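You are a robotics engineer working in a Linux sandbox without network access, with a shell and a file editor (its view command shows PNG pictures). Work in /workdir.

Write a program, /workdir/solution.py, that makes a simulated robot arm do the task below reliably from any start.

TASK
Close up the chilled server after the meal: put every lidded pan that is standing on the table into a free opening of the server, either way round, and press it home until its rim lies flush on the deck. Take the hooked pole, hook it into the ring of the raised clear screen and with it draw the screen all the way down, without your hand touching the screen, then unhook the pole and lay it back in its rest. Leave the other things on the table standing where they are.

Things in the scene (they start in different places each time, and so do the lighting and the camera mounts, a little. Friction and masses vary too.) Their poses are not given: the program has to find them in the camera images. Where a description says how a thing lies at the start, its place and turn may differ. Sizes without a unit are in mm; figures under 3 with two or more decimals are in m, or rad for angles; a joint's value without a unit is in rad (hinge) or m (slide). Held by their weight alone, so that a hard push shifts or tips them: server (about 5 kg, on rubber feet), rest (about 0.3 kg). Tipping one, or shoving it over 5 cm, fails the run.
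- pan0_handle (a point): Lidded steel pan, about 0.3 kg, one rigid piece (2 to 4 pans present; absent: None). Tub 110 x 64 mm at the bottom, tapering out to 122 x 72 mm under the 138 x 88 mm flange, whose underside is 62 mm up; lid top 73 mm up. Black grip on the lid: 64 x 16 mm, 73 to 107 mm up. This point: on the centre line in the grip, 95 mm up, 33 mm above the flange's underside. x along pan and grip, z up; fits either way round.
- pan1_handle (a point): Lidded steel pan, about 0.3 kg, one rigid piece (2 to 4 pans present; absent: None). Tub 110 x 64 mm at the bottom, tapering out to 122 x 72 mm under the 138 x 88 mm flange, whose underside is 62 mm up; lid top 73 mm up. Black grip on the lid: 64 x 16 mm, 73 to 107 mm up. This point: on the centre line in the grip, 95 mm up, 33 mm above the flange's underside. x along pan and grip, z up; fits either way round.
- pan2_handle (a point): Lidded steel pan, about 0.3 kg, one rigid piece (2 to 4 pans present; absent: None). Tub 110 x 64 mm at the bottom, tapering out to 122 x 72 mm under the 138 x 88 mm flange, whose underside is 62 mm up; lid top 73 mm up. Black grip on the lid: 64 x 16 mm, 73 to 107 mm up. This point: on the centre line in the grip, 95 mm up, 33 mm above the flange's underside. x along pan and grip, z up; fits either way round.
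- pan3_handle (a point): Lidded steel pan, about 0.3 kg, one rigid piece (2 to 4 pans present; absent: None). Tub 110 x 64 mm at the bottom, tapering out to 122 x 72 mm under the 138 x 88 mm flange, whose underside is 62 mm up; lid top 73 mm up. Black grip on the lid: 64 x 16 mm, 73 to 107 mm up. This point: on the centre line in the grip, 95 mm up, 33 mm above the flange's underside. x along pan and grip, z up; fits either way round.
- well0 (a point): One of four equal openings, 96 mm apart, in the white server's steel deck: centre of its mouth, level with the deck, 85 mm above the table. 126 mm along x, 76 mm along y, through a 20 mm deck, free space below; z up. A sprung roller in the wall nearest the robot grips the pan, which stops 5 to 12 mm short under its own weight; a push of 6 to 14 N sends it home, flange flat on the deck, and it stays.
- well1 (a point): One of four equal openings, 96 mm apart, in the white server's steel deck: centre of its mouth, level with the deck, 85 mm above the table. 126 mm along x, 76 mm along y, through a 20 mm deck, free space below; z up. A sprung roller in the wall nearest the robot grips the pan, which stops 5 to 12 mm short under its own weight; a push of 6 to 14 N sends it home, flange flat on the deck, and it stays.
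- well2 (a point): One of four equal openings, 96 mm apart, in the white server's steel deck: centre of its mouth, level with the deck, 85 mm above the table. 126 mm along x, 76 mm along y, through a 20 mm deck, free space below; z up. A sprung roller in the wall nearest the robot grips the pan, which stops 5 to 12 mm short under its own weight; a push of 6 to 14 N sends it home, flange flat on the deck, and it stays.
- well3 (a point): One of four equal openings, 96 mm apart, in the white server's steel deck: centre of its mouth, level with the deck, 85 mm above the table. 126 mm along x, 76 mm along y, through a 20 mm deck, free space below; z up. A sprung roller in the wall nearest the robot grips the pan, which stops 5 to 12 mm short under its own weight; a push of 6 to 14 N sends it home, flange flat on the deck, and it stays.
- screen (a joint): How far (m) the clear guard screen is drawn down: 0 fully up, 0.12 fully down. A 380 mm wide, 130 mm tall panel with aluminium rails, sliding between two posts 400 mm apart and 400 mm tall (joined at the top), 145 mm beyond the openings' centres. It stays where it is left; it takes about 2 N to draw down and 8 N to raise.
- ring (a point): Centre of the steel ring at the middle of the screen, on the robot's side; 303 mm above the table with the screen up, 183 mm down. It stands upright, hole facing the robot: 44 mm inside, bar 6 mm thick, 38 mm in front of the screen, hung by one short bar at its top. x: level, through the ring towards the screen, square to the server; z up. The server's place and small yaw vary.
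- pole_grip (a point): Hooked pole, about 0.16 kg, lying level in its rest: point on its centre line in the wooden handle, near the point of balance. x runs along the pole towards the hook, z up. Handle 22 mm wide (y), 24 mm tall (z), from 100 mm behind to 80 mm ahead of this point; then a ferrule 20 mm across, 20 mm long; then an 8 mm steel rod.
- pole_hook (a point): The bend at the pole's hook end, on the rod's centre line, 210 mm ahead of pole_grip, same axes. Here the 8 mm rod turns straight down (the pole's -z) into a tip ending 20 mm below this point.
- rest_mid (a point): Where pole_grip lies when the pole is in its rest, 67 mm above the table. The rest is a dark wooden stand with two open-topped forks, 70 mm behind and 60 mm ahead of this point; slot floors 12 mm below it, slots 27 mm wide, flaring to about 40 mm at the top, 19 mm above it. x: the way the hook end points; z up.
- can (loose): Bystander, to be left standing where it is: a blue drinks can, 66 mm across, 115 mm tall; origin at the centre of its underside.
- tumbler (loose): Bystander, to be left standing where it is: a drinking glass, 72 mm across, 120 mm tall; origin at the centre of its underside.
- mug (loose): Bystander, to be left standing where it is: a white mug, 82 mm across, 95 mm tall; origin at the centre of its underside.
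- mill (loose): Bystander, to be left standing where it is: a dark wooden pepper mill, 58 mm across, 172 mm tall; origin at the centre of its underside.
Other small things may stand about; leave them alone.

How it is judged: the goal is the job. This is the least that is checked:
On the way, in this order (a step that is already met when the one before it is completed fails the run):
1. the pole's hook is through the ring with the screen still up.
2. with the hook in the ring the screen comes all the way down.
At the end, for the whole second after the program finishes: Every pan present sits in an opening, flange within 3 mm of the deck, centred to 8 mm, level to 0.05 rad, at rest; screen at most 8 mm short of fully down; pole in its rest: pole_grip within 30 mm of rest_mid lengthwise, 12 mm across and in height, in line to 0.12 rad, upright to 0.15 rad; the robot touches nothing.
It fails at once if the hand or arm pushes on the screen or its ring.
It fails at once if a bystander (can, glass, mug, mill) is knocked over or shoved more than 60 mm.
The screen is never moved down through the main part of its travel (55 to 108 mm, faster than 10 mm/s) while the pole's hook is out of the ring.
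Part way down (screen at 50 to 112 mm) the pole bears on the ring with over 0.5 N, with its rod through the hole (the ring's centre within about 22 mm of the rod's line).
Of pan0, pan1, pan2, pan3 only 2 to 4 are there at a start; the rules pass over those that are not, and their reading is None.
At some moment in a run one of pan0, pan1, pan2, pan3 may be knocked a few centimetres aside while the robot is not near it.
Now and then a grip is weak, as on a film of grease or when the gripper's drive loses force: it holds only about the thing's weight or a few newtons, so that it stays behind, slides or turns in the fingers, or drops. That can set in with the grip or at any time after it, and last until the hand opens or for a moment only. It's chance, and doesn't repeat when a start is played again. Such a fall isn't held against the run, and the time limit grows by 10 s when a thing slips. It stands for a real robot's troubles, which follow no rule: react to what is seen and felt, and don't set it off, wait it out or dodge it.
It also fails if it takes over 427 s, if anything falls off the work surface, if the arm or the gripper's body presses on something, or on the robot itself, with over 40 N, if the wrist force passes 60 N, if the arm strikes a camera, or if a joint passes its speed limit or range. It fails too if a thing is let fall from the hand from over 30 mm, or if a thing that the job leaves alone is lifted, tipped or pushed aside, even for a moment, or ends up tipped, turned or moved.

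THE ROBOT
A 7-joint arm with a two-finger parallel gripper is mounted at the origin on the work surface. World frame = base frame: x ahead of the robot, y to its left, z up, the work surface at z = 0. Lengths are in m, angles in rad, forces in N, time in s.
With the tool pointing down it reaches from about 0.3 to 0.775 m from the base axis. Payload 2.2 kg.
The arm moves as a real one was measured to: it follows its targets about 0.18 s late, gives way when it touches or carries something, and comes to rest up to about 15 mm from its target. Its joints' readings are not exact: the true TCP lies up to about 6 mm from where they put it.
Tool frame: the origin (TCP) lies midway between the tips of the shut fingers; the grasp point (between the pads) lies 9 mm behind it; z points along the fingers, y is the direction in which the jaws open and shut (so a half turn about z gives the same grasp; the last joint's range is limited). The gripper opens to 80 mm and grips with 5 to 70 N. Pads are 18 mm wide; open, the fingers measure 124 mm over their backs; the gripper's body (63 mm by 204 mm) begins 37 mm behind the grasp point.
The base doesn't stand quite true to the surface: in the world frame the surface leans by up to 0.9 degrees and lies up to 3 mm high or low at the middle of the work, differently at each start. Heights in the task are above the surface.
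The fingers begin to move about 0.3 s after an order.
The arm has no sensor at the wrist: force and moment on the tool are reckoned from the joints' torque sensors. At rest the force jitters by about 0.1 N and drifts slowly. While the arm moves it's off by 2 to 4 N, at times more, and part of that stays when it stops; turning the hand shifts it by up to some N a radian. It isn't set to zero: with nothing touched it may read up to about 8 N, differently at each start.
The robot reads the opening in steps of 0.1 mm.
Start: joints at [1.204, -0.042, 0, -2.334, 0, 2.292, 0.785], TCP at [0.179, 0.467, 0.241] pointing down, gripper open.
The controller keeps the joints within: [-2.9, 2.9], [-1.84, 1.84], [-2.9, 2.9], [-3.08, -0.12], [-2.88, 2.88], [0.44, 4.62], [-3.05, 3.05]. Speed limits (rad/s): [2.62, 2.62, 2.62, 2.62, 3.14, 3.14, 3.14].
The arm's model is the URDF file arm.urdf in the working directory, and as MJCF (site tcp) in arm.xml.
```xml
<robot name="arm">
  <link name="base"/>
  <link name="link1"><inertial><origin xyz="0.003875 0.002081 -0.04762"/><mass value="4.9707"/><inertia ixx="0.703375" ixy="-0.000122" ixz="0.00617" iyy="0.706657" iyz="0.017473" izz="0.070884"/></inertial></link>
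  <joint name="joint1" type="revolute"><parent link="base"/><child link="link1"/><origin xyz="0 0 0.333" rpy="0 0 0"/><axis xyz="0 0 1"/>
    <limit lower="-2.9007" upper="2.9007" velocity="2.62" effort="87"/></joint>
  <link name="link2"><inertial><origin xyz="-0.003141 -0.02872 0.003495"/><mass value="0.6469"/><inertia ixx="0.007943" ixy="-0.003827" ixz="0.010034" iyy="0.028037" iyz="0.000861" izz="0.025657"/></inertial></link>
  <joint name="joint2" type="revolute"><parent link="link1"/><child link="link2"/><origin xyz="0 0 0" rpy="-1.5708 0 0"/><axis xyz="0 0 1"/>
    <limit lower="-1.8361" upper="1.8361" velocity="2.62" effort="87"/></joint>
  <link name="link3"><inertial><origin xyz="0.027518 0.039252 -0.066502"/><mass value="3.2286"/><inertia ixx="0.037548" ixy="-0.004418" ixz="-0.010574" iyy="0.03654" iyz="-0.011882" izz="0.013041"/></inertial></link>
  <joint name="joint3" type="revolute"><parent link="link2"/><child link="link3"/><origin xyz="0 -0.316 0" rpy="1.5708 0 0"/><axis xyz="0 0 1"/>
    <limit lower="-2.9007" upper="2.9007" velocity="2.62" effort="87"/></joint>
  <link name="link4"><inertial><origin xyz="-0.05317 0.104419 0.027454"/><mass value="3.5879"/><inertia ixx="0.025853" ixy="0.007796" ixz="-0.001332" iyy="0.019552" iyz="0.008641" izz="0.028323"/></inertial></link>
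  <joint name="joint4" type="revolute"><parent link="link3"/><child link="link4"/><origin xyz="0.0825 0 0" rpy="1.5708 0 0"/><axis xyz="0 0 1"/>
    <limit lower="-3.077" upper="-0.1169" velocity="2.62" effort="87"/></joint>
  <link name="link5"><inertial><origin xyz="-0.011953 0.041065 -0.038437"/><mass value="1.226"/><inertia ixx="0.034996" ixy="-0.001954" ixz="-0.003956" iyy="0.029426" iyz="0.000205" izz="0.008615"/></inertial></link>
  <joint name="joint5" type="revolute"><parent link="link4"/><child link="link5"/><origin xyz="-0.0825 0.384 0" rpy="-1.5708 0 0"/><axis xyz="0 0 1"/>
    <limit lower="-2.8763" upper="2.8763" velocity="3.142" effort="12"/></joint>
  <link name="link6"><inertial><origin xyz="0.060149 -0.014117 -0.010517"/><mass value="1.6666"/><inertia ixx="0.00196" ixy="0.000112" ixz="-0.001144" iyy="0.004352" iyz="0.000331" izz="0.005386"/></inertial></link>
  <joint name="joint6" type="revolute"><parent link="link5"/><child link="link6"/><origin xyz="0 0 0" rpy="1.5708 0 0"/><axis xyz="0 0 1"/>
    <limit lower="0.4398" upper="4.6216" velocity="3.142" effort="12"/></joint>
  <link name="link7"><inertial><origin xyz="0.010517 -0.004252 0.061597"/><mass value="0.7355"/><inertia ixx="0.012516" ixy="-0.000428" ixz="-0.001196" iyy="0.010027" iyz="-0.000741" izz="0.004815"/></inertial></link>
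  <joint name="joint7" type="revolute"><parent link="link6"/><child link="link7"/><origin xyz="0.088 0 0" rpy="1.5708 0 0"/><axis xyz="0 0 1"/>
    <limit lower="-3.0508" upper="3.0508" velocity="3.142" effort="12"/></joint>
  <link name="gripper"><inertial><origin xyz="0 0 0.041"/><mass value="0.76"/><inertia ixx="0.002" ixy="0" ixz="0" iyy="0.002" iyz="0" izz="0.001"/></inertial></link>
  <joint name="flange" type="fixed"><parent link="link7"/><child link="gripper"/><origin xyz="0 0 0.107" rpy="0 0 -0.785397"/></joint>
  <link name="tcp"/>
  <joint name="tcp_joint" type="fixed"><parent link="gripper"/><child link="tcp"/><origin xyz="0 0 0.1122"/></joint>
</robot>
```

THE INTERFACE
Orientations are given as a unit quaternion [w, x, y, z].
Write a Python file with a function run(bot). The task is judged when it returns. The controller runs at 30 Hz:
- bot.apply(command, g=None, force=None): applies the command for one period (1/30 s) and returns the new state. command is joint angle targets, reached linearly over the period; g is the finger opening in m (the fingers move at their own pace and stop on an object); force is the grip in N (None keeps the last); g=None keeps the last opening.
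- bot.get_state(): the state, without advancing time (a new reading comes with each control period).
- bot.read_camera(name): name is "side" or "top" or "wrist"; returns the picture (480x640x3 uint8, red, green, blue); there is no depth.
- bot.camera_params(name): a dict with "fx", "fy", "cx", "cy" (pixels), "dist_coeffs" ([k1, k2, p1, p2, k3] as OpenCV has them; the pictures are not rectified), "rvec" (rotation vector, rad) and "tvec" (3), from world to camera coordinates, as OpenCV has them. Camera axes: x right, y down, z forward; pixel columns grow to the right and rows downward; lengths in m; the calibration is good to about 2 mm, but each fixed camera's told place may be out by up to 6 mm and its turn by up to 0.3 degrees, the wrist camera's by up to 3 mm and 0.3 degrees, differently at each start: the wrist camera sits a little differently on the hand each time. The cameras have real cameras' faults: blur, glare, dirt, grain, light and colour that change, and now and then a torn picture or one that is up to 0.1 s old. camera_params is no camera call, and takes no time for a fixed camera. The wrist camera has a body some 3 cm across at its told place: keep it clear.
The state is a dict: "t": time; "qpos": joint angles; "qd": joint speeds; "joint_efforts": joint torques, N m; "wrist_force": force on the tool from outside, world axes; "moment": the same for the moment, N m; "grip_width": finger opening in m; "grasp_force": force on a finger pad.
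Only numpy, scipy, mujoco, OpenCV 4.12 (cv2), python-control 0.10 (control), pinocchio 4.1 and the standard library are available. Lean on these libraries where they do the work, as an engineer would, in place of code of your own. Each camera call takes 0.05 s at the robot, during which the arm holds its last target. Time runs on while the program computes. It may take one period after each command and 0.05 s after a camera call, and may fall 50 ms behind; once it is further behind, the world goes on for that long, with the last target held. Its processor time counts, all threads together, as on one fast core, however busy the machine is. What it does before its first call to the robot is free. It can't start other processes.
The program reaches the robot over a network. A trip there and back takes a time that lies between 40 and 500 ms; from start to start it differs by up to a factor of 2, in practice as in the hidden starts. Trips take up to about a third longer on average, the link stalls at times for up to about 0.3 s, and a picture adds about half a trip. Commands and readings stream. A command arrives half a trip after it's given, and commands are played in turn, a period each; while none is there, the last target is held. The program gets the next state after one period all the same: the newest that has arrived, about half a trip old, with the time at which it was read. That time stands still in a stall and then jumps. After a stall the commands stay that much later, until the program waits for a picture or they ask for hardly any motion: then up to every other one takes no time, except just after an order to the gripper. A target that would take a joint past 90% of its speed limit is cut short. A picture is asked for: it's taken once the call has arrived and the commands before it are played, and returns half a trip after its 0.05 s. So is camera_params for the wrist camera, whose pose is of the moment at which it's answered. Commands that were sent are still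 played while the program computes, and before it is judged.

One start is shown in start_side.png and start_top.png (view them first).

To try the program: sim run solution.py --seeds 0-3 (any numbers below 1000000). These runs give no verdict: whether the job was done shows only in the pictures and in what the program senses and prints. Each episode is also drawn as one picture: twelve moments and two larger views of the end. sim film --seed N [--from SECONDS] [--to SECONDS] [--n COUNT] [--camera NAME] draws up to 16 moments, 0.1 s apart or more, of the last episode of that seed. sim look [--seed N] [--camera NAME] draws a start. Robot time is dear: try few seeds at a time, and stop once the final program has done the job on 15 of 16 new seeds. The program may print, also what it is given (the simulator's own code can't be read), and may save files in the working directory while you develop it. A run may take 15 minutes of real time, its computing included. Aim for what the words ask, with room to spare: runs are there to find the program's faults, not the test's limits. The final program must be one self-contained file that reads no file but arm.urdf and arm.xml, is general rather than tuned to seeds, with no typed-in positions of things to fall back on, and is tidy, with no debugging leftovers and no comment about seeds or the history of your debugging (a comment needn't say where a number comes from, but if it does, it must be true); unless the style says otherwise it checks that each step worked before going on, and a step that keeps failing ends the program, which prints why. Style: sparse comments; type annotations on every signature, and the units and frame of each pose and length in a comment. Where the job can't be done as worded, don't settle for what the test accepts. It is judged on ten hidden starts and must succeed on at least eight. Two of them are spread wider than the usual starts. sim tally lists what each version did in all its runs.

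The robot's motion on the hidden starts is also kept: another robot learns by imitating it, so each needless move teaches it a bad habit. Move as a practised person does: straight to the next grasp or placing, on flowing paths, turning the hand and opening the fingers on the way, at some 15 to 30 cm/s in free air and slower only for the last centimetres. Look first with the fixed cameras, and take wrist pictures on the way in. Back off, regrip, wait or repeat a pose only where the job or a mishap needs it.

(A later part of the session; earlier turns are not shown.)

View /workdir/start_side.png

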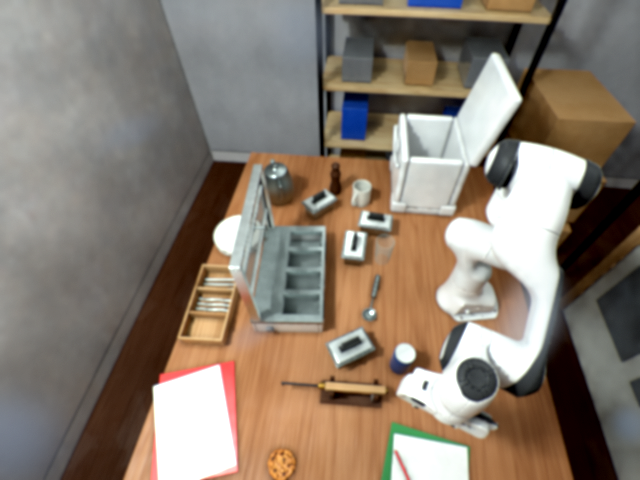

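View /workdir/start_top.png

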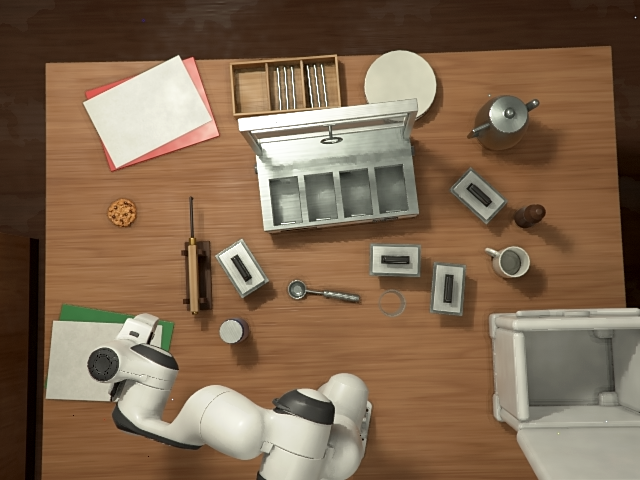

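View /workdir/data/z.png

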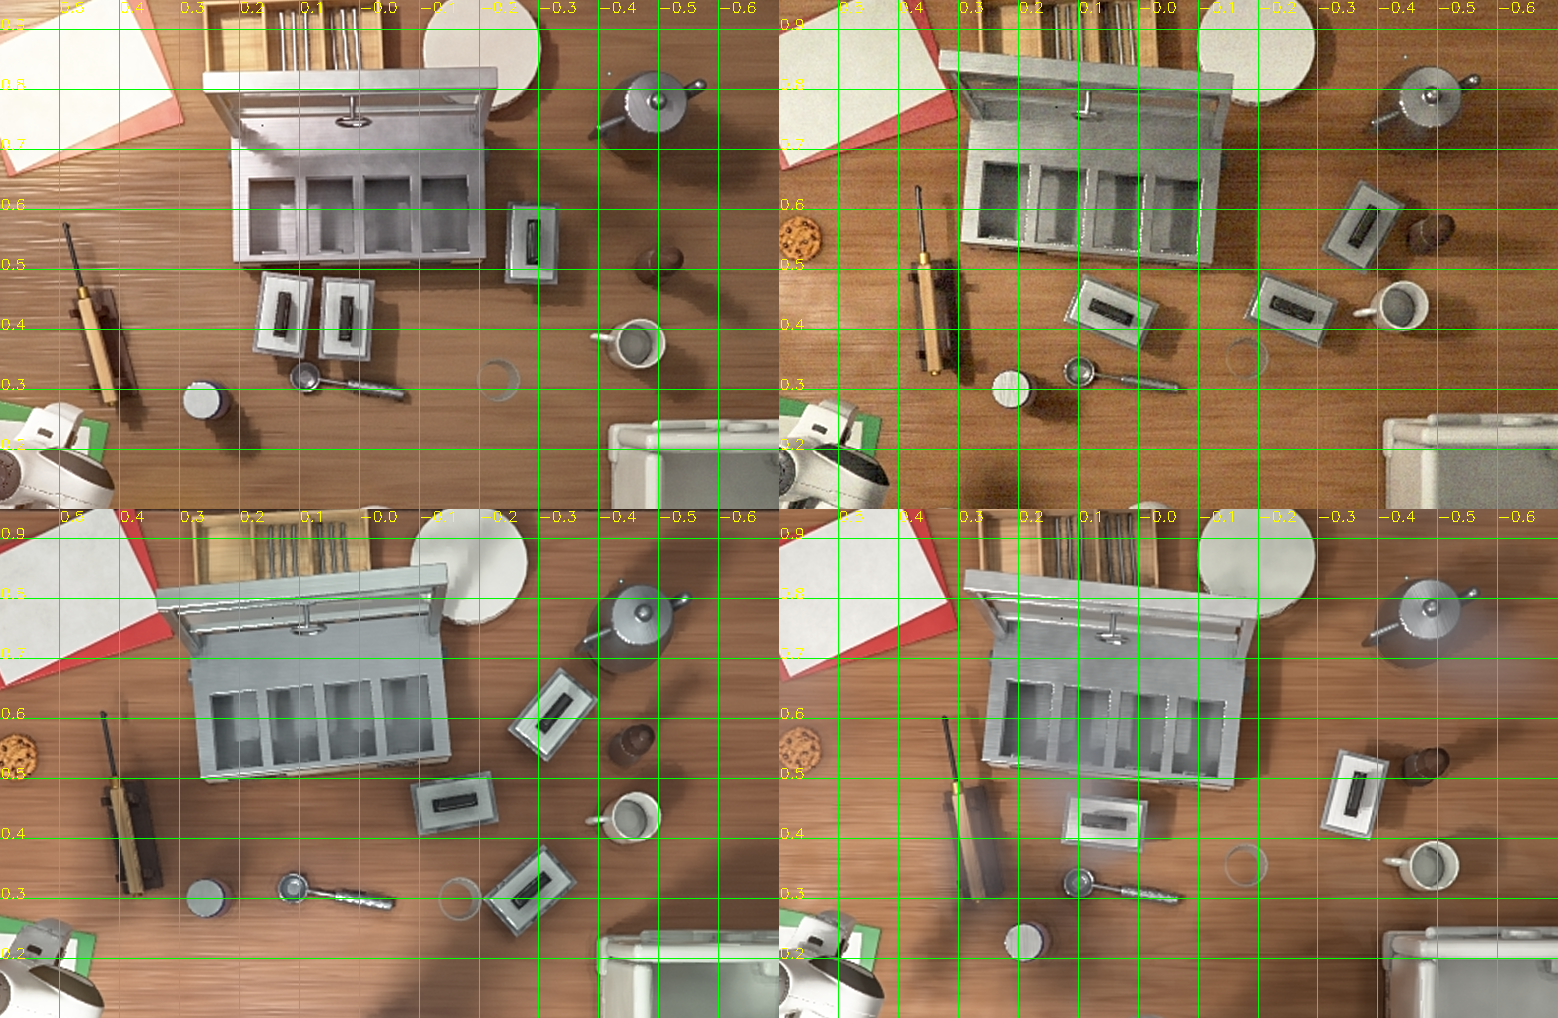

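```bash
cd /workdir; cat > dev/explore.py <<'E'
import numpy as np, pickle, mujoco
from scipy.spatial.transform import Rotation as R
m=mujoco.MjModel.from_xml_path('arm.xml');d=mujoco.MjData(m)
def fk(q):
    d.qpos[:]=q;mujoco.mj_kinematics(m,d);mujoco.mj_comPos(m,d);return d.site_xpos[0].copy(),d.site_xmat[0].reshape(3,3).copy()
def ik(p,Rm,q):
    q=q.copy();J=np.zeros((6,7));I=[0,1,3,4,5,6];q[2]=0
    for _ in range(20):
        a,b=fk(q);e=np.r_[p-a,R.from_matrix(Rm@b.T).as_rotvec()]
        if abs(e).max()<1e-6:break
        mujoco.mj_jacSite(m,d,J[:3],J[3:],0);q[I]+=np.linalg.solve(J[:,I],e)
    return q
def Rot(y,p=0): return (R.from_euler('z',y)*R.from_euler('y',-p)*R.from_euler('x',np.pi)).as_matrix()
def run(bot):
    log=[];pics=[];S=dict(q=bot.get_state()['qpos']);p,Rm=fk(S['q']);S['x']=np.r_[p,np.arctan2(Rm[1,0],Rm[0,0]),0]
    def ap(q,**k):
        s=bot.apply(q,**k);log.append((q.copy(),s));S['q']=q;return s
    def hold(T,**k):
        for _ in range(int(T*30)):ap(S['q'],**k)
    def mv(x,T,**k):
        x=np.array(x,float);n=int(T*30);x0=S['x']
        for i in range(1,n+1):
            u=i/n;u=u**3*(10-15*u+6*u*u);y=x0+(x-x0)*u;ap(ik(y[:3],Rot(y[3],y[4]),S['q']),**k)
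        S['x']=x
    def pic(n,c='wrist'):
        im=bot.read_camera(c);pics.append((n,c,im,bot.get_state(),bot.camera_params(c),len(log)))
    def mp(n,x,T,**k):
        mv(x,T,**k);hold(0.8);pic(n)
    pic('0','top');pic('0','side');pic('0')
    mp('polehi',[0.405,0.31,0.20,0.17,0],2,g=0.05)
    mp('polelo',[0.405,0.31,0.13,0.17,0],1)
    mv([0.405,0.31,0.2,0.17,0],1)
    mp('pan',[0.423,0.075,0.19,1.55,0],2,g=0.045)
    mp('panlo',[0.423,0.075,0.135,1.55,0],1)
    mv([0.423,0.075,0.24,1.55,0],1)
    mp('w0',[0.58,0.005,0.21,-0.1,0],2,g=0.016)
    mp('w1',[0.55,0.2,0.21,-0.1,0],1.5,g=0.0)
    mp('w2',[0.55,0.1,0.21,3.04,0],3,g=0.08)
    mp('ring',[0.44,0.07,0.30,-0.1,0],3)
    pic('ring','top');pic('ring','side')
    mp('ringt',[0.46,0.07,0.30,-0.1,0.6],1.5)
    mp('pan2',[0.472,-0.345,0.22,-0.2,0],2.5)
    for k in range(3):
        x=S['x'].copy();x[k]+=0.02;mv(x,2);hold(0.5);x=x.copy();x[k]-=0.02;mv(x,0.6);hold(0.7)
    pickle.dump((log,pics),open('/workdir/data/ex0.pkl','wb'))
E
time sim run dev/explore.py --seeds 0; python -c "
import pickle,cv2,numpy as np
log,pics=pickle.load(open('data/ex0.pkl','rb'))
ims=[p[2][...,::-1] for p in pics if p[1]=='wrist']
print([(p[0],p[1]) for p in pics])
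cv2.imwrite('data/z.png',np.vstack([np.hstack(ims[1:3]),np.hstack(ims[3:5]),np.hstack(ims[5:7])]))
o=[p[2][...,::-1] for p in pics if p[1]!='wrist']
cv2.imwrite('data/z2.png',np.vstack([np.hstack(ims[7:9]),np.hstack(ims[9:11]),np.hstack(o[2:4])]))
"; python -c "import matplotlib"
```

View /workdir/data/z.png

View /workdir/data/z2.png

```text
seed 0: ran (52.03 s)
  peaks (forces smoothed over 0.04 s; joint_speed as a share of its limit): {'wrist_N': 1.14, 'joint_speed': 0.6}
seed 0 drawn, picture: /workdir/pics/film_5_0.png
1 run
[('0', 'top'), ('0', 'side'), ('0', 'wrist'), ('polehi', 'wrist'), ('polelo', 'wrist'), ('pan', 'wrist'), ('panlo', 'wrist'), ('w0', 'wrist'), ('w1', 'wrist'), ('w2', 'wrist'), ('ring', 'wrist'), ('ring', 'top'), ('ring', 'side'), ('ringt', 'wrist'), ('pan2', 'wrist')]

real	1m10.021s
user	0m0.024s
sys	0m0.008s
```

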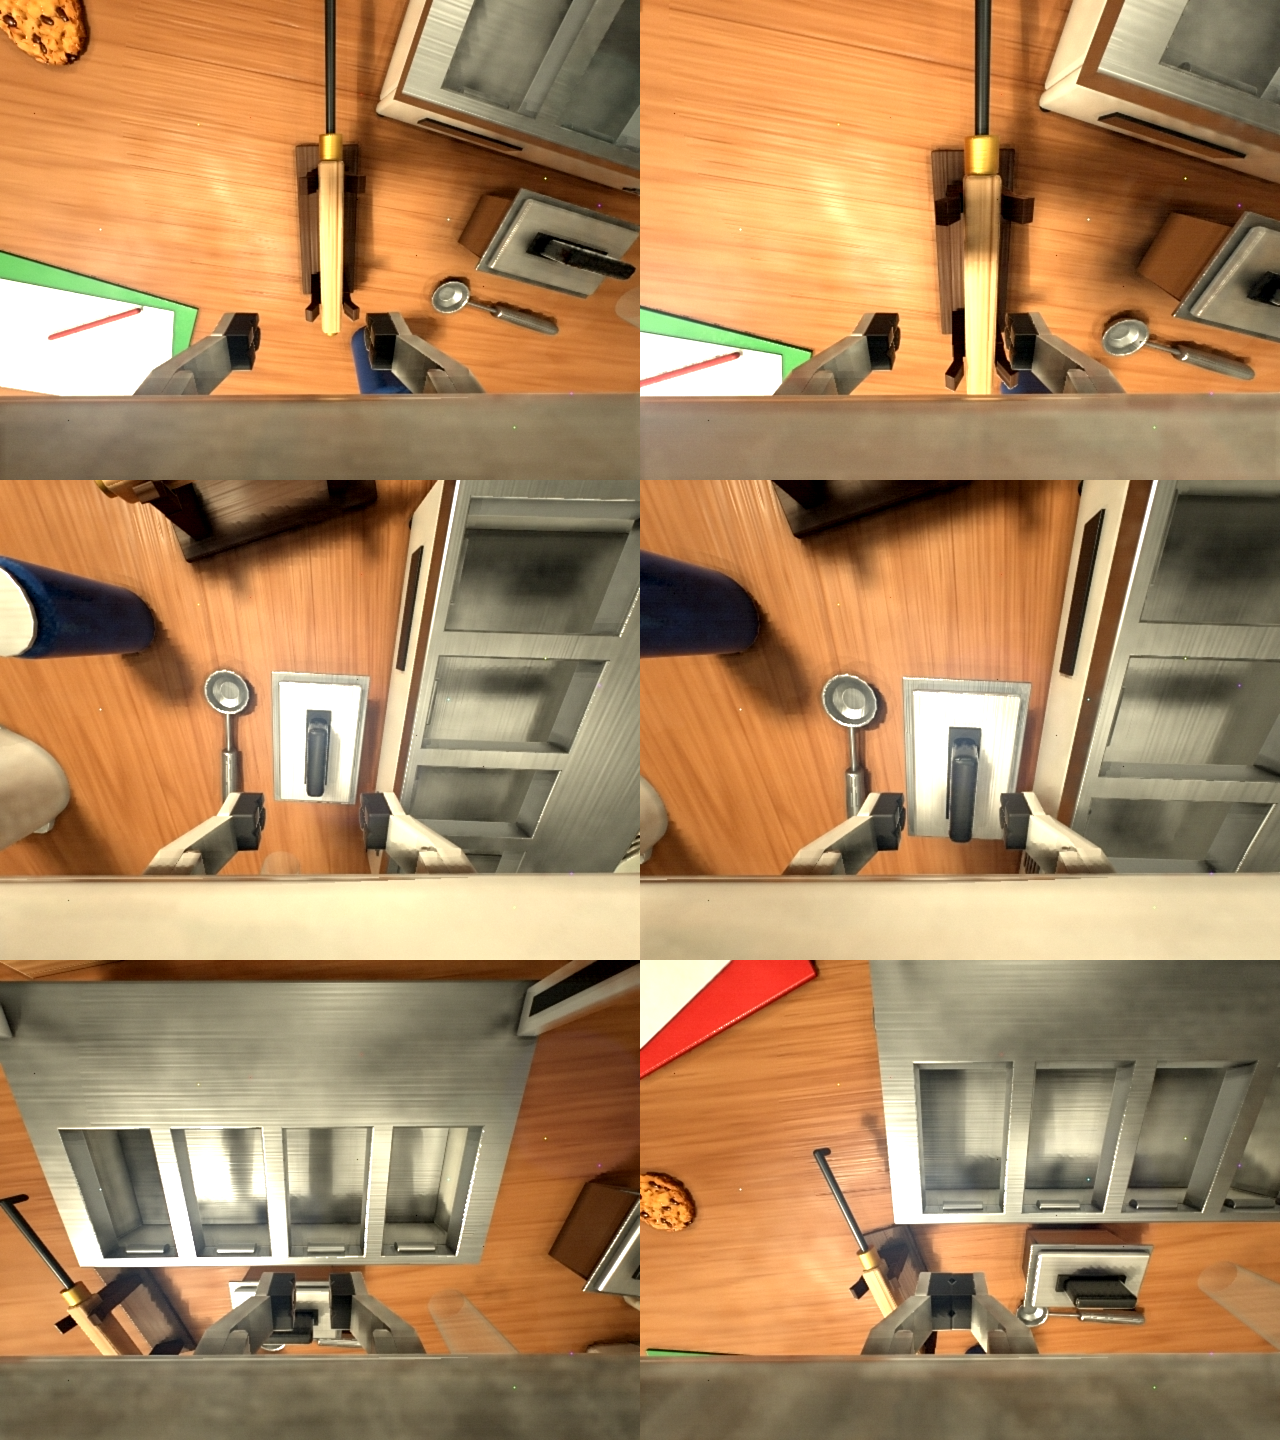

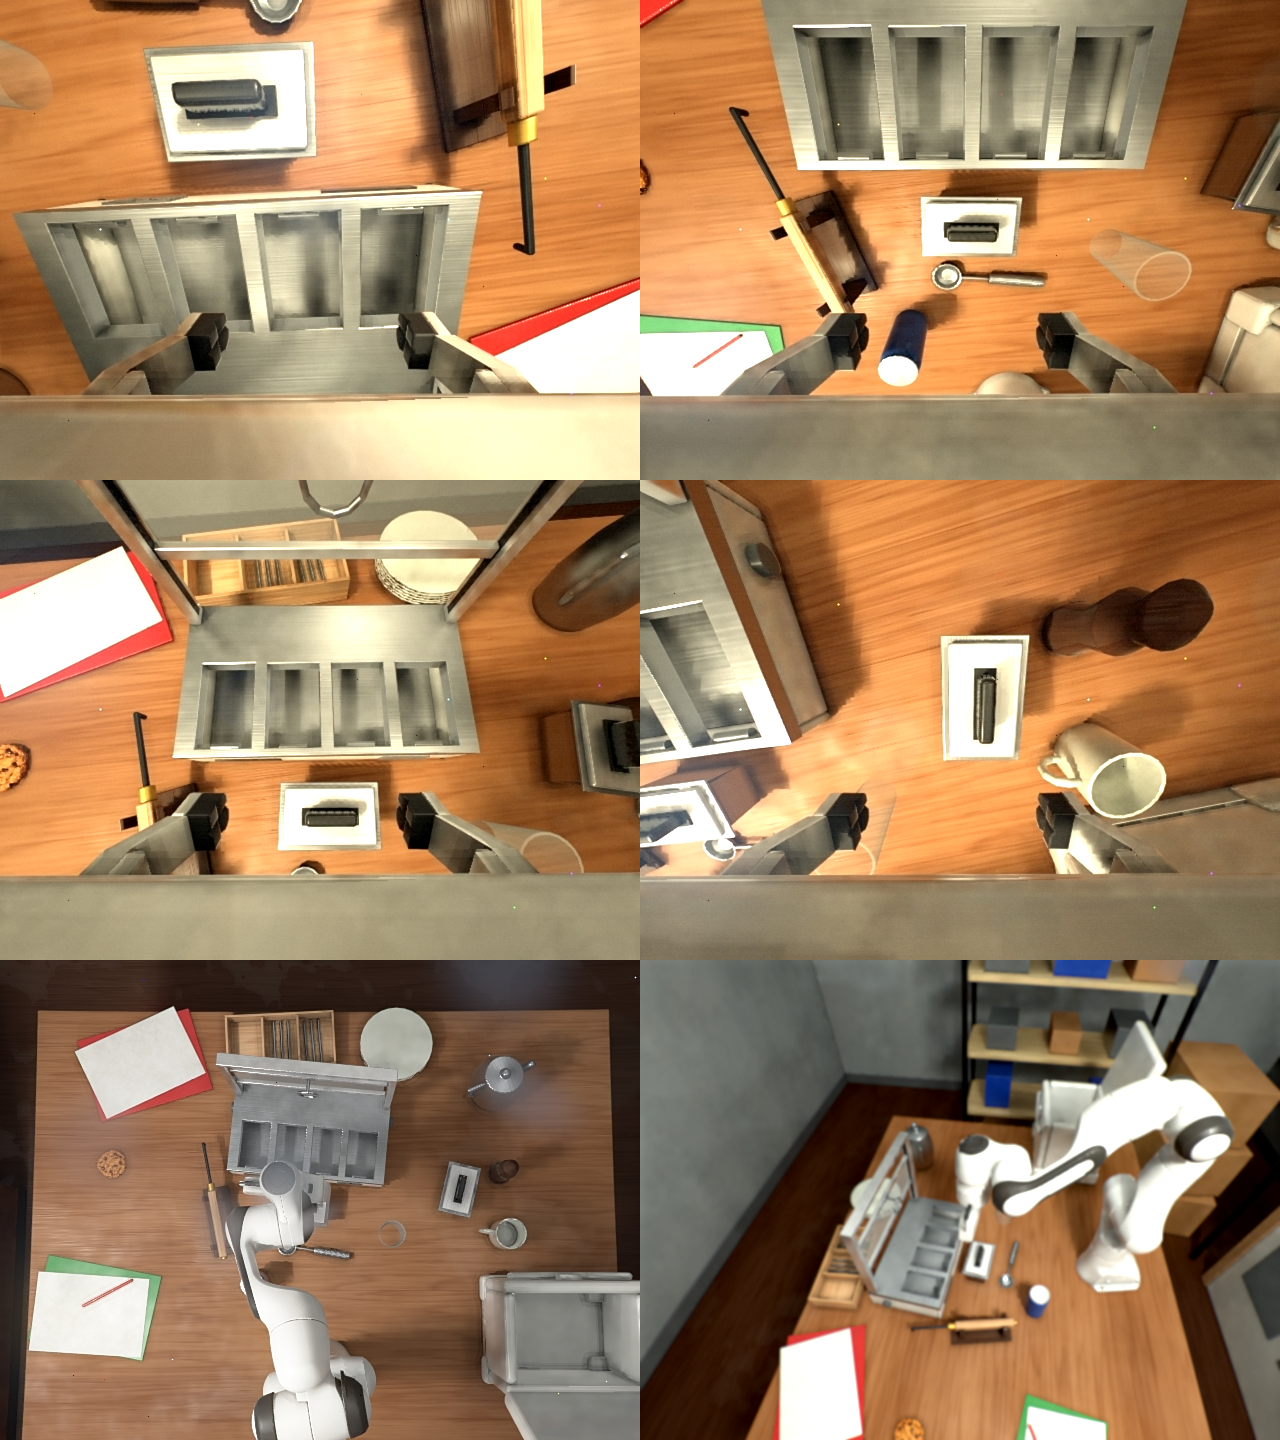

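```bash
cd /workdir; sim tally; cat > dev/plotdyn.py <<'E'
import pickle,numpy as np,sys
sys.path.insert(0,'dev')
from explore import fk
import matplotlib;matplotlib.use('Agg');import matplotlib.pyplot as plt
log,pics=pickle.load(open('data/ex0.pkl','rb'))
qc=np.array([l[0] for l in log]);q=np.array([l[1]['qpos'] for l in log]);t=np.array([l[1]['t'] for l in log]);F=np.array([l[1]['wrist_force'] for l in log])
pc=np.array([fk(x)[0] for x in qc]);p=np.array([fk(x)[0] for x in q])
f,a=plt.subplots(6,1,figsize=(20,16),sharex=True)
for j in range(7):a[0].plot(np.clip(q[:,j]-qc[:,j],-.05,.05),label=str(j+1))
a[0].legend();a[1].plot(np.clip(p-pc,-.02,.02)*1e3);a[2].plot(pc,'--');a[2].plot(p);a[3].plot(F);a[4].plot(np.diff(t));a[5].plot([l[1]['grip_width'] for l in log])
for x in a:x.grid()
plt.tight_layout();plt.savefig('data/z.png',dpi=80)
np.set_printoptions(precision=1,suppress=True,linewidth=150)
for n,c,im,s,cp,i in pics:
    if i: print(n,(s['qpos']-qc[i-1])*1e3,(fk(s['qpos'])[0]-pc[i-1])*1e3,s['wrist_force'],round(s['t']-t[i-1],3),(s['qpos']-q[i-1])*1e3)
E
python dev/plotdyn.py
```

View /workdir/data/z.png

```text
version 1, dev/cap.py: 4 runs, on seeds 0-3; peak wrist force 0 N, highest fall 0 mm, largest shift of a thing to be left alone 0 mm
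version 2, dev/explore.py: 1 runs, on seeds 0; peak wrist force 1 N, highest fall 0 mm, largest shift of a thing to be left alone 0 mm
The program as it stands hasn't run.
polehi [ 11.6 -21.1 -14.6 -20.9   0.   -2.  -16.5] [-4.5 -5.5  2. ] [ 3.2 -1.5 -2.3] 0.442 [-0.   0.   0.   0.   0.   0.   0.3]
polelo [ 11.6  -0.1 -14.6   8.4  -0.  -15.2 -16.2] [ 1.9 -1.   1.8] [ 4.9 -1.8 -1.1] 0.458 [-0. -0.  0.  0.  0. -0.  0.]
pan [ 18.5  28.6 -14.4  30.    0.  -13.2  30.3] [ 6.6  3.2 -1.8] [-1.6  3.3 -2.2] 0.425 [-0.  -0.  -0.   0.1  0.   0.  -0.4]
panlo [ 18.5  -2.5 -14.3   7.9   0.  -13.7  30.3] [1.2 2.  2.7] [-2.8  0.7 -0.8] 0.492 [-0.  -0.1  0.   0.   0.   0.1  0. ]
w0 [ 14.8 -20.7 -14.2 -30.   -0.   24.  -14.3] [-4.7  0.1  1.2] [ 4.5 -3.2 -1.9] 0.375 [ 0.   0.   0.   0.  -0.  -0.   0.5]
w1 [ -6.5 -21.1   5.9 -30.5   0.   23.2 -15.2] [-4.5 -1.9  1.2] [ 4.7 -4.4 -1.7] 0.467 [ 0.   0.   0.1  0.1  0.  -0.1  0. ]
w2 [ 8.9 24.8 -2.  29.6  0.  -7.4 32. ] [ 6.9  5.2 -2. ] [-5.5 -3.  -0.8] 0.55 [ 0.   0.   0.   0.   0.   0.  -1.3]
ring [  7.1  29.6  -2.9  25.1   0.    7.  -12.2] [ 9.1  3.5 -1.3] [ 7.7 -3.1 -2.4] 0.442 [-0.1 -0.   0.1  0.  -0.   0.   1.5]
ring [  7.2  29.6  -2.9  25.    0.    7.1 -12.1] [ 9.1  3.5 -1.3] [ 7.8 -3.2 -2.4] 1.15 [-0.  -0.   0.  -0.   0.   0.   1.5]
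ring [  7.1  29.6  -2.9  25.    0.    7.1 -12.1] [ 9.1  3.5 -1.3] [ 7.8 -3.2 -2.3] 1.467 [-0.1 -0.   0.1  0.  -0.   0.   1.5]
ringt [ 13.   31.8  -2.9  28.1  28.1 -17.6 -28.3] [ 6.7  2.8 -3. ] [ 4.7 -4.   1.9] 0.442 [ 0.  -0.   0.   0.  -0.  -0.1  0.3]
pan2 [ 14.9 -22.9  -8.8 -32.3  12.5  25.4  26.1] [-1.2  6.8  1.5] [ 4.9 -3.4 -2.6] 0.483 [-0. -0. -0.  0. -0. -0. -0.]
```

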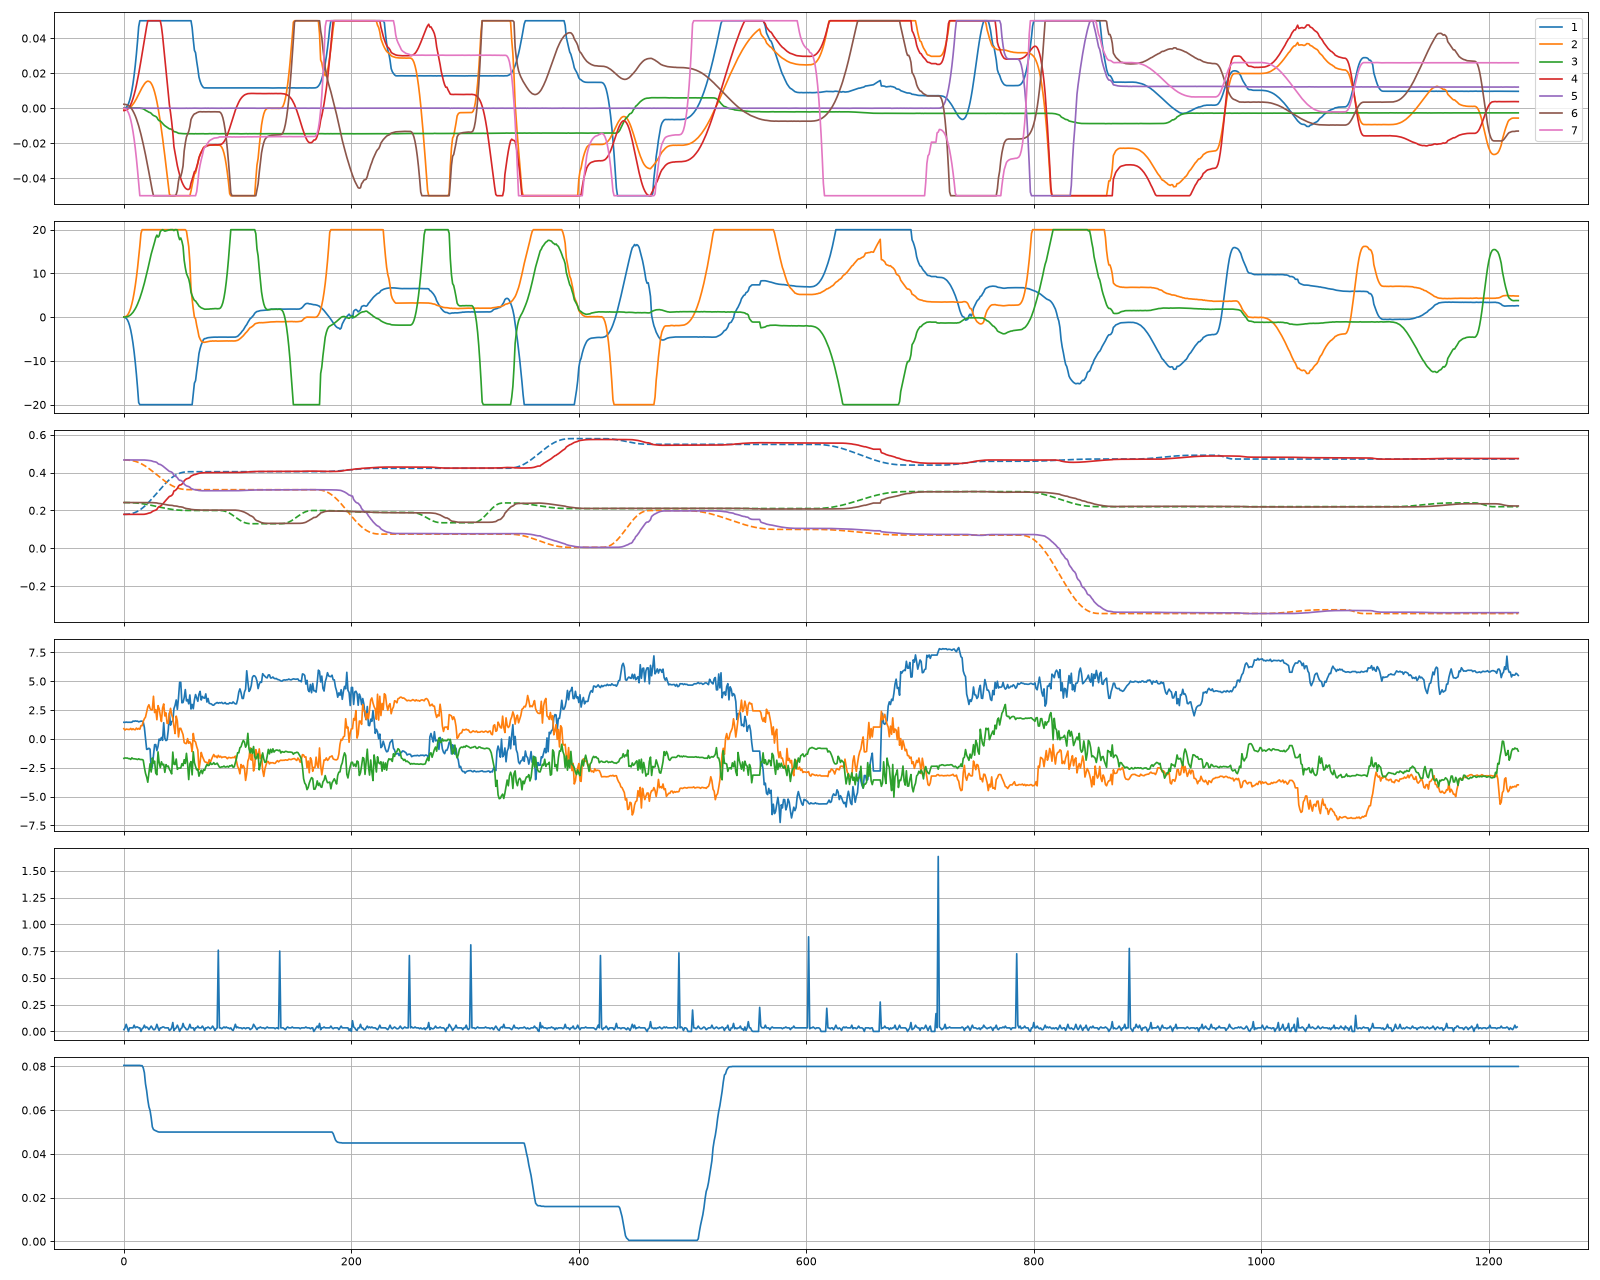

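```bash
cd /workdir; cat > dev/ident.py <<'E'
import pickle,numpy as np,sys,mujoco
sys.path.insert(0,'dev')
from explore import fk,m,d
import matplotlib;matplotlib.use('Agg');import matplotlib.pyplot as plt
log,pics=pickle.load(open('data/ex0.pkl','rb'))
qc=np.array([l[0] for l in log]);q=np.array([l[1]['qpos'] for l in log]);t=np.array([l[1]['t'] for l in log]);qd=np.array([l[1]['qd'] for l in log]);ta=np.array([l[1]['joint_efforts'] for l in log])
def jac(q):
    fk(q);J=np.zeros((6,7));mujoco.mj_jacSite(m,d,J[:3],J[3:],0);return J
np.set_printoptions(precision=2,suppress=True,linewidth=150)
for kx,back in ((400,0),(750,0),(400,.112),(750,.112)):
  print(kx,back)
  for n,c,im,s,cp,i in pics:
    if i and c=='wrist':
        J=jac(s['qpos']);p,R=fk(s['qpos']);J[:3]+=np.cross(J[3:].T,-back*R[:,2]).T
        K=np.diag([40,30,50,25,35,25,10.])+J.T@np.diag([kx]*3+[15]*3)@J
        d.qvel[:]=0;mujoco.mj_forward(m,d)
        print('%7s'%n,K@(qc[i-1]-s['qpos']),s['joint_efforts']-d.qfrc_bias if kx==400 and not back else '')
E
python dev/ident.py
```

```text
400 0
 polehi [-0.35  0.62  0.84  1.47  0.2   0.62  0.37] [ 1.19 -0.    2.4   1.19  0.51  0.05  0.37]
 polelo [-0.27  0.35  0.96 -0.55  0.23  0.34  0.37] [ 1.94  0.57  3.36 -2.02  0.37 -0.42  0.29]
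    pan [-0.69 -0.97  0.79 -1.58 -0.37 -0.04 -0.7 ] [-2.29 -2.2  -0.74 -0.33 -0.8   0.52 -0.66]
  panlo [-0.66  0.61  0.8  -0.84 -0.36  0.16 -0.69] [-1.39 -0.32  0.07  0.81 -0.42  0.95 -0.52]
     w0 [-0.86  0.88  0.46  1.11  0.18 -0.45  0.37] [ 0.93  0.86  2.37 -0.29  0.53 -1.73  0.27]
     w1 [ 0.09  0.88 -0.46  1.17  0.14 -0.4   0.37] [ 3.45  0.69  3.09  0.36  0.83 -1.26  0.26]
     w2 [-0.86 -0.88 -0.43 -1.64 -0.41 -0.38 -0.7 ] [ 0.12 -2.74  0.65  1.81 -0.15  1.69 -0.7 ]
   ring [-0.89 -0.98 -0.43 -1.78  0.02 -1.    0.37] [ 1.34 -1.78  1.53 -3.27  0.76 -2.34  0.12]
  ringt [-0.99 -1.78 -0.28 -0.72 -0.89  0.47  0.43] [ 1.63 -0.31  1.96 -3.88 -1.29  0.17  0.25]
   pan2 [-1.27  1.05 -0.28  1.12 -1.   -0.49 -0.68] [-1.08  0.99 -0.02 -0.58 -0.99 -2.13 -0.82]
750 0
 polehi [-0.08  0.64  1.12  2.28  0.25  1.09  0.37] 
 polelo [ 0.08  0.74  1.33 -0.94  0.26  0.22  0.37] 
    pan [-0.98 -0.9   0.5  -2.47 -0.42 -0.52 -0.7 ] 
  panlo [-0.93  1.12  0.52 -1.44 -0.39 -0.04 -0.69] 
     w0 [-0.89  0.91  0.43  1.62  0.17 -0.13  0.37] 
     w1 [ 0.13  0.91 -0.42  1.71  0.15 -0.06  0.37] 
     w2 [-1.63 -0.96 -1.22 -2.45 -0.55 -0.91 -0.7 ] 
   ring [-1.21 -1.1  -0.73 -2.76 -0.07 -1.69  0.37] 
  ringt [-1.29 -2.22 -0.56 -1.03 -0.88  0.27  0.43] 
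   pan2 [-2.22  1.15 -1.26  1.61 -1.18 -0.15 -0.68] 
400 0.112
 polehi [-0.36  0.94  0.84  1.13  0.15  0.3   0.37] 
 polelo [-0.33  0.34  0.88 -0.63  0.18  0.35  0.37] 
    pan [-0.66 -1.27  0.8  -1.46 -0.32  0.22 -0.7 ] 
  panlo [-0.66  0.55  0.8  -0.83 -0.32  0.21 -0.69] 
     w0 [-0.92  1.08  0.4   1.1   0.18 -0.59  0.37] 
     w1 [ 0.12  1.09 -0.43  1.14  0.14 -0.55  0.37] 
     w2 [-0.87 -1.22 -0.41 -1.33 -0.28 -0.05 -0.7 ] 
   ring [-0.88 -1.4  -0.44 -1.33  0.1  -0.56  0.37] 
  ringt [-0.8  -1.8  -0.14 -0.99 -0.92  0.61  0.43] 
   pan2 [-1.06  1.26 -0.04  1.12 -0.84 -0.63 -0.68] 
750 0.112
 polehi [-0.09  1.23  1.11  1.64  0.16  0.5   0.37] 
 polelo [-0.04  0.72  1.17 -1.08  0.18  0.23  0.37] 
    pan [-0.94 -1.47  0.53 -2.23 -0.32 -0.04 -0.7 ] 
  panlo [-0.93  1.01  0.53 -1.42 -0.31  0.06 -0.69] 
     w0 [-1.01  1.28  0.31  1.61  0.18 -0.39  0.37] 
     w1 [ 0.19  1.3  -0.37  1.65  0.14 -0.35  0.37] 
     w2 [-1.65 -1.6  -1.18 -1.87 -0.31 -0.28 -0.7 ] 
   ring [-1.18 -1.88 -0.75 -1.9   0.07 -0.86  0.37] 
  ringt [-0.95 -2.24 -0.29 -1.54 -0.94  0.54  0.43] 
   pan2 [-1.84  1.55 -0.8   1.59 -0.87 -0.43 -0.68]
```

```bash
cd /workdir; cat > dev/ident2.py <<'E'
exec(open('dev/ident.py').read().split('np.set_print')[0])
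np.set_printoptions(precision=3,suppress=True,linewidth=150)
from scipy.signal import savgol_filter
from scipy.optimize import least_squares
cuts=sorted(set([0]+[p[5] for p in pics]+[len(log)]))
KQ=np.array([40,30,50,25,35,25,10.]);DQ=np.array([4,6,5,5,3,2,1.])
def mats(qq):
    J=jac(qq);p,R=fk(qq);J[:3]+=np.cross(J[3:].T,-.1122*R[:,2]).T
    mujoco.mj_forward(m,d);M=np.zeros((7,7))
    for k in range(7):
        e=np.zeros(7);e[k]=1;r=np.zeros(7);mujoco.mj_mulM(m,d,r,e);M[k]=r
    return np.diag(KQ)+J.T@np.diag([400]*3+[15]*3)@J,np.diag(DQ)+J.T@np.diag([37]*3+[2]*3)@J,M
f,a=plt.subplots(7,2,figsize=(20,18))
for i0,i1 in zip(cuts[:-1],cuts[1:]):
    if i1-i0<30:continue
    I=np.arange(i0,i1);tt,k=np.unique(t[I],return_index=True);I2=I[k]
    tc=np.median(t[I]-np.arange(len(I))/30)+np.arange(len(I))/30
    Ms=[mats(q[i]) for i in I2];acc=np.gradient(qd[I2],tt,axis=0);acc=savgol_filter(acc,7,2,axis=0)
    def res(dl):
        c=np.stack([np.interp(tt-dl,tc,qc[I,j]) for j in range(7)],1)
        return np.array([K@(c[n]-q[i])-D@qd[i]-M@acc[n] for n,(i,(K,D,M)) in enumerate(zip(I2,Ms))])
    ds=np.arange(0.1,0.6,0.005);fr=np.array([.7,1.2,.6,1.25,.55,.58,.53])
    c=[np.abs(res(x)-fr*np.sign(qd[I2]))[abs(qd[I2])>.02].mean() for x in ds];dl=ds[np.argmin(c)];print(i0,dl,min(c))
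    r=res(dl)
    for j in range(7):a[j,0].plot(qd[I2,j],r[:,j],'.');a[j,1].plot(I2,r[:,j]);a[j,0].set_ylim(-3,3);a[j,1].set_ylim(-3,3);a[j,0].grid(True);a[j,1].grid(True)
plt.tight_layout();plt.savefig('data/z.png',dpi=80)
E
python dev/ident2.py
```

View /workdir/data/z.png

```text
0 0.3700000000000002 0.24274281971445685
84 0.31000000000000016 0.11521835181151258
138 0.3600000000000002 0.2906972783430783
252 0.3550000000000002 0.19864843206081348
306 0.3650000000000002 0.3197987899075447
420 0.3450000000000002 0.21323242730774042
489 0.5250000000000004 0.6156224412043899
603 0.5100000000000003 0.3617812467664442
717 0.3800000000000002 0.19234018192383884
786 0.3550000000000002 0.32391278615056135
885 0.3350000000000002 0.20552993545037462
```

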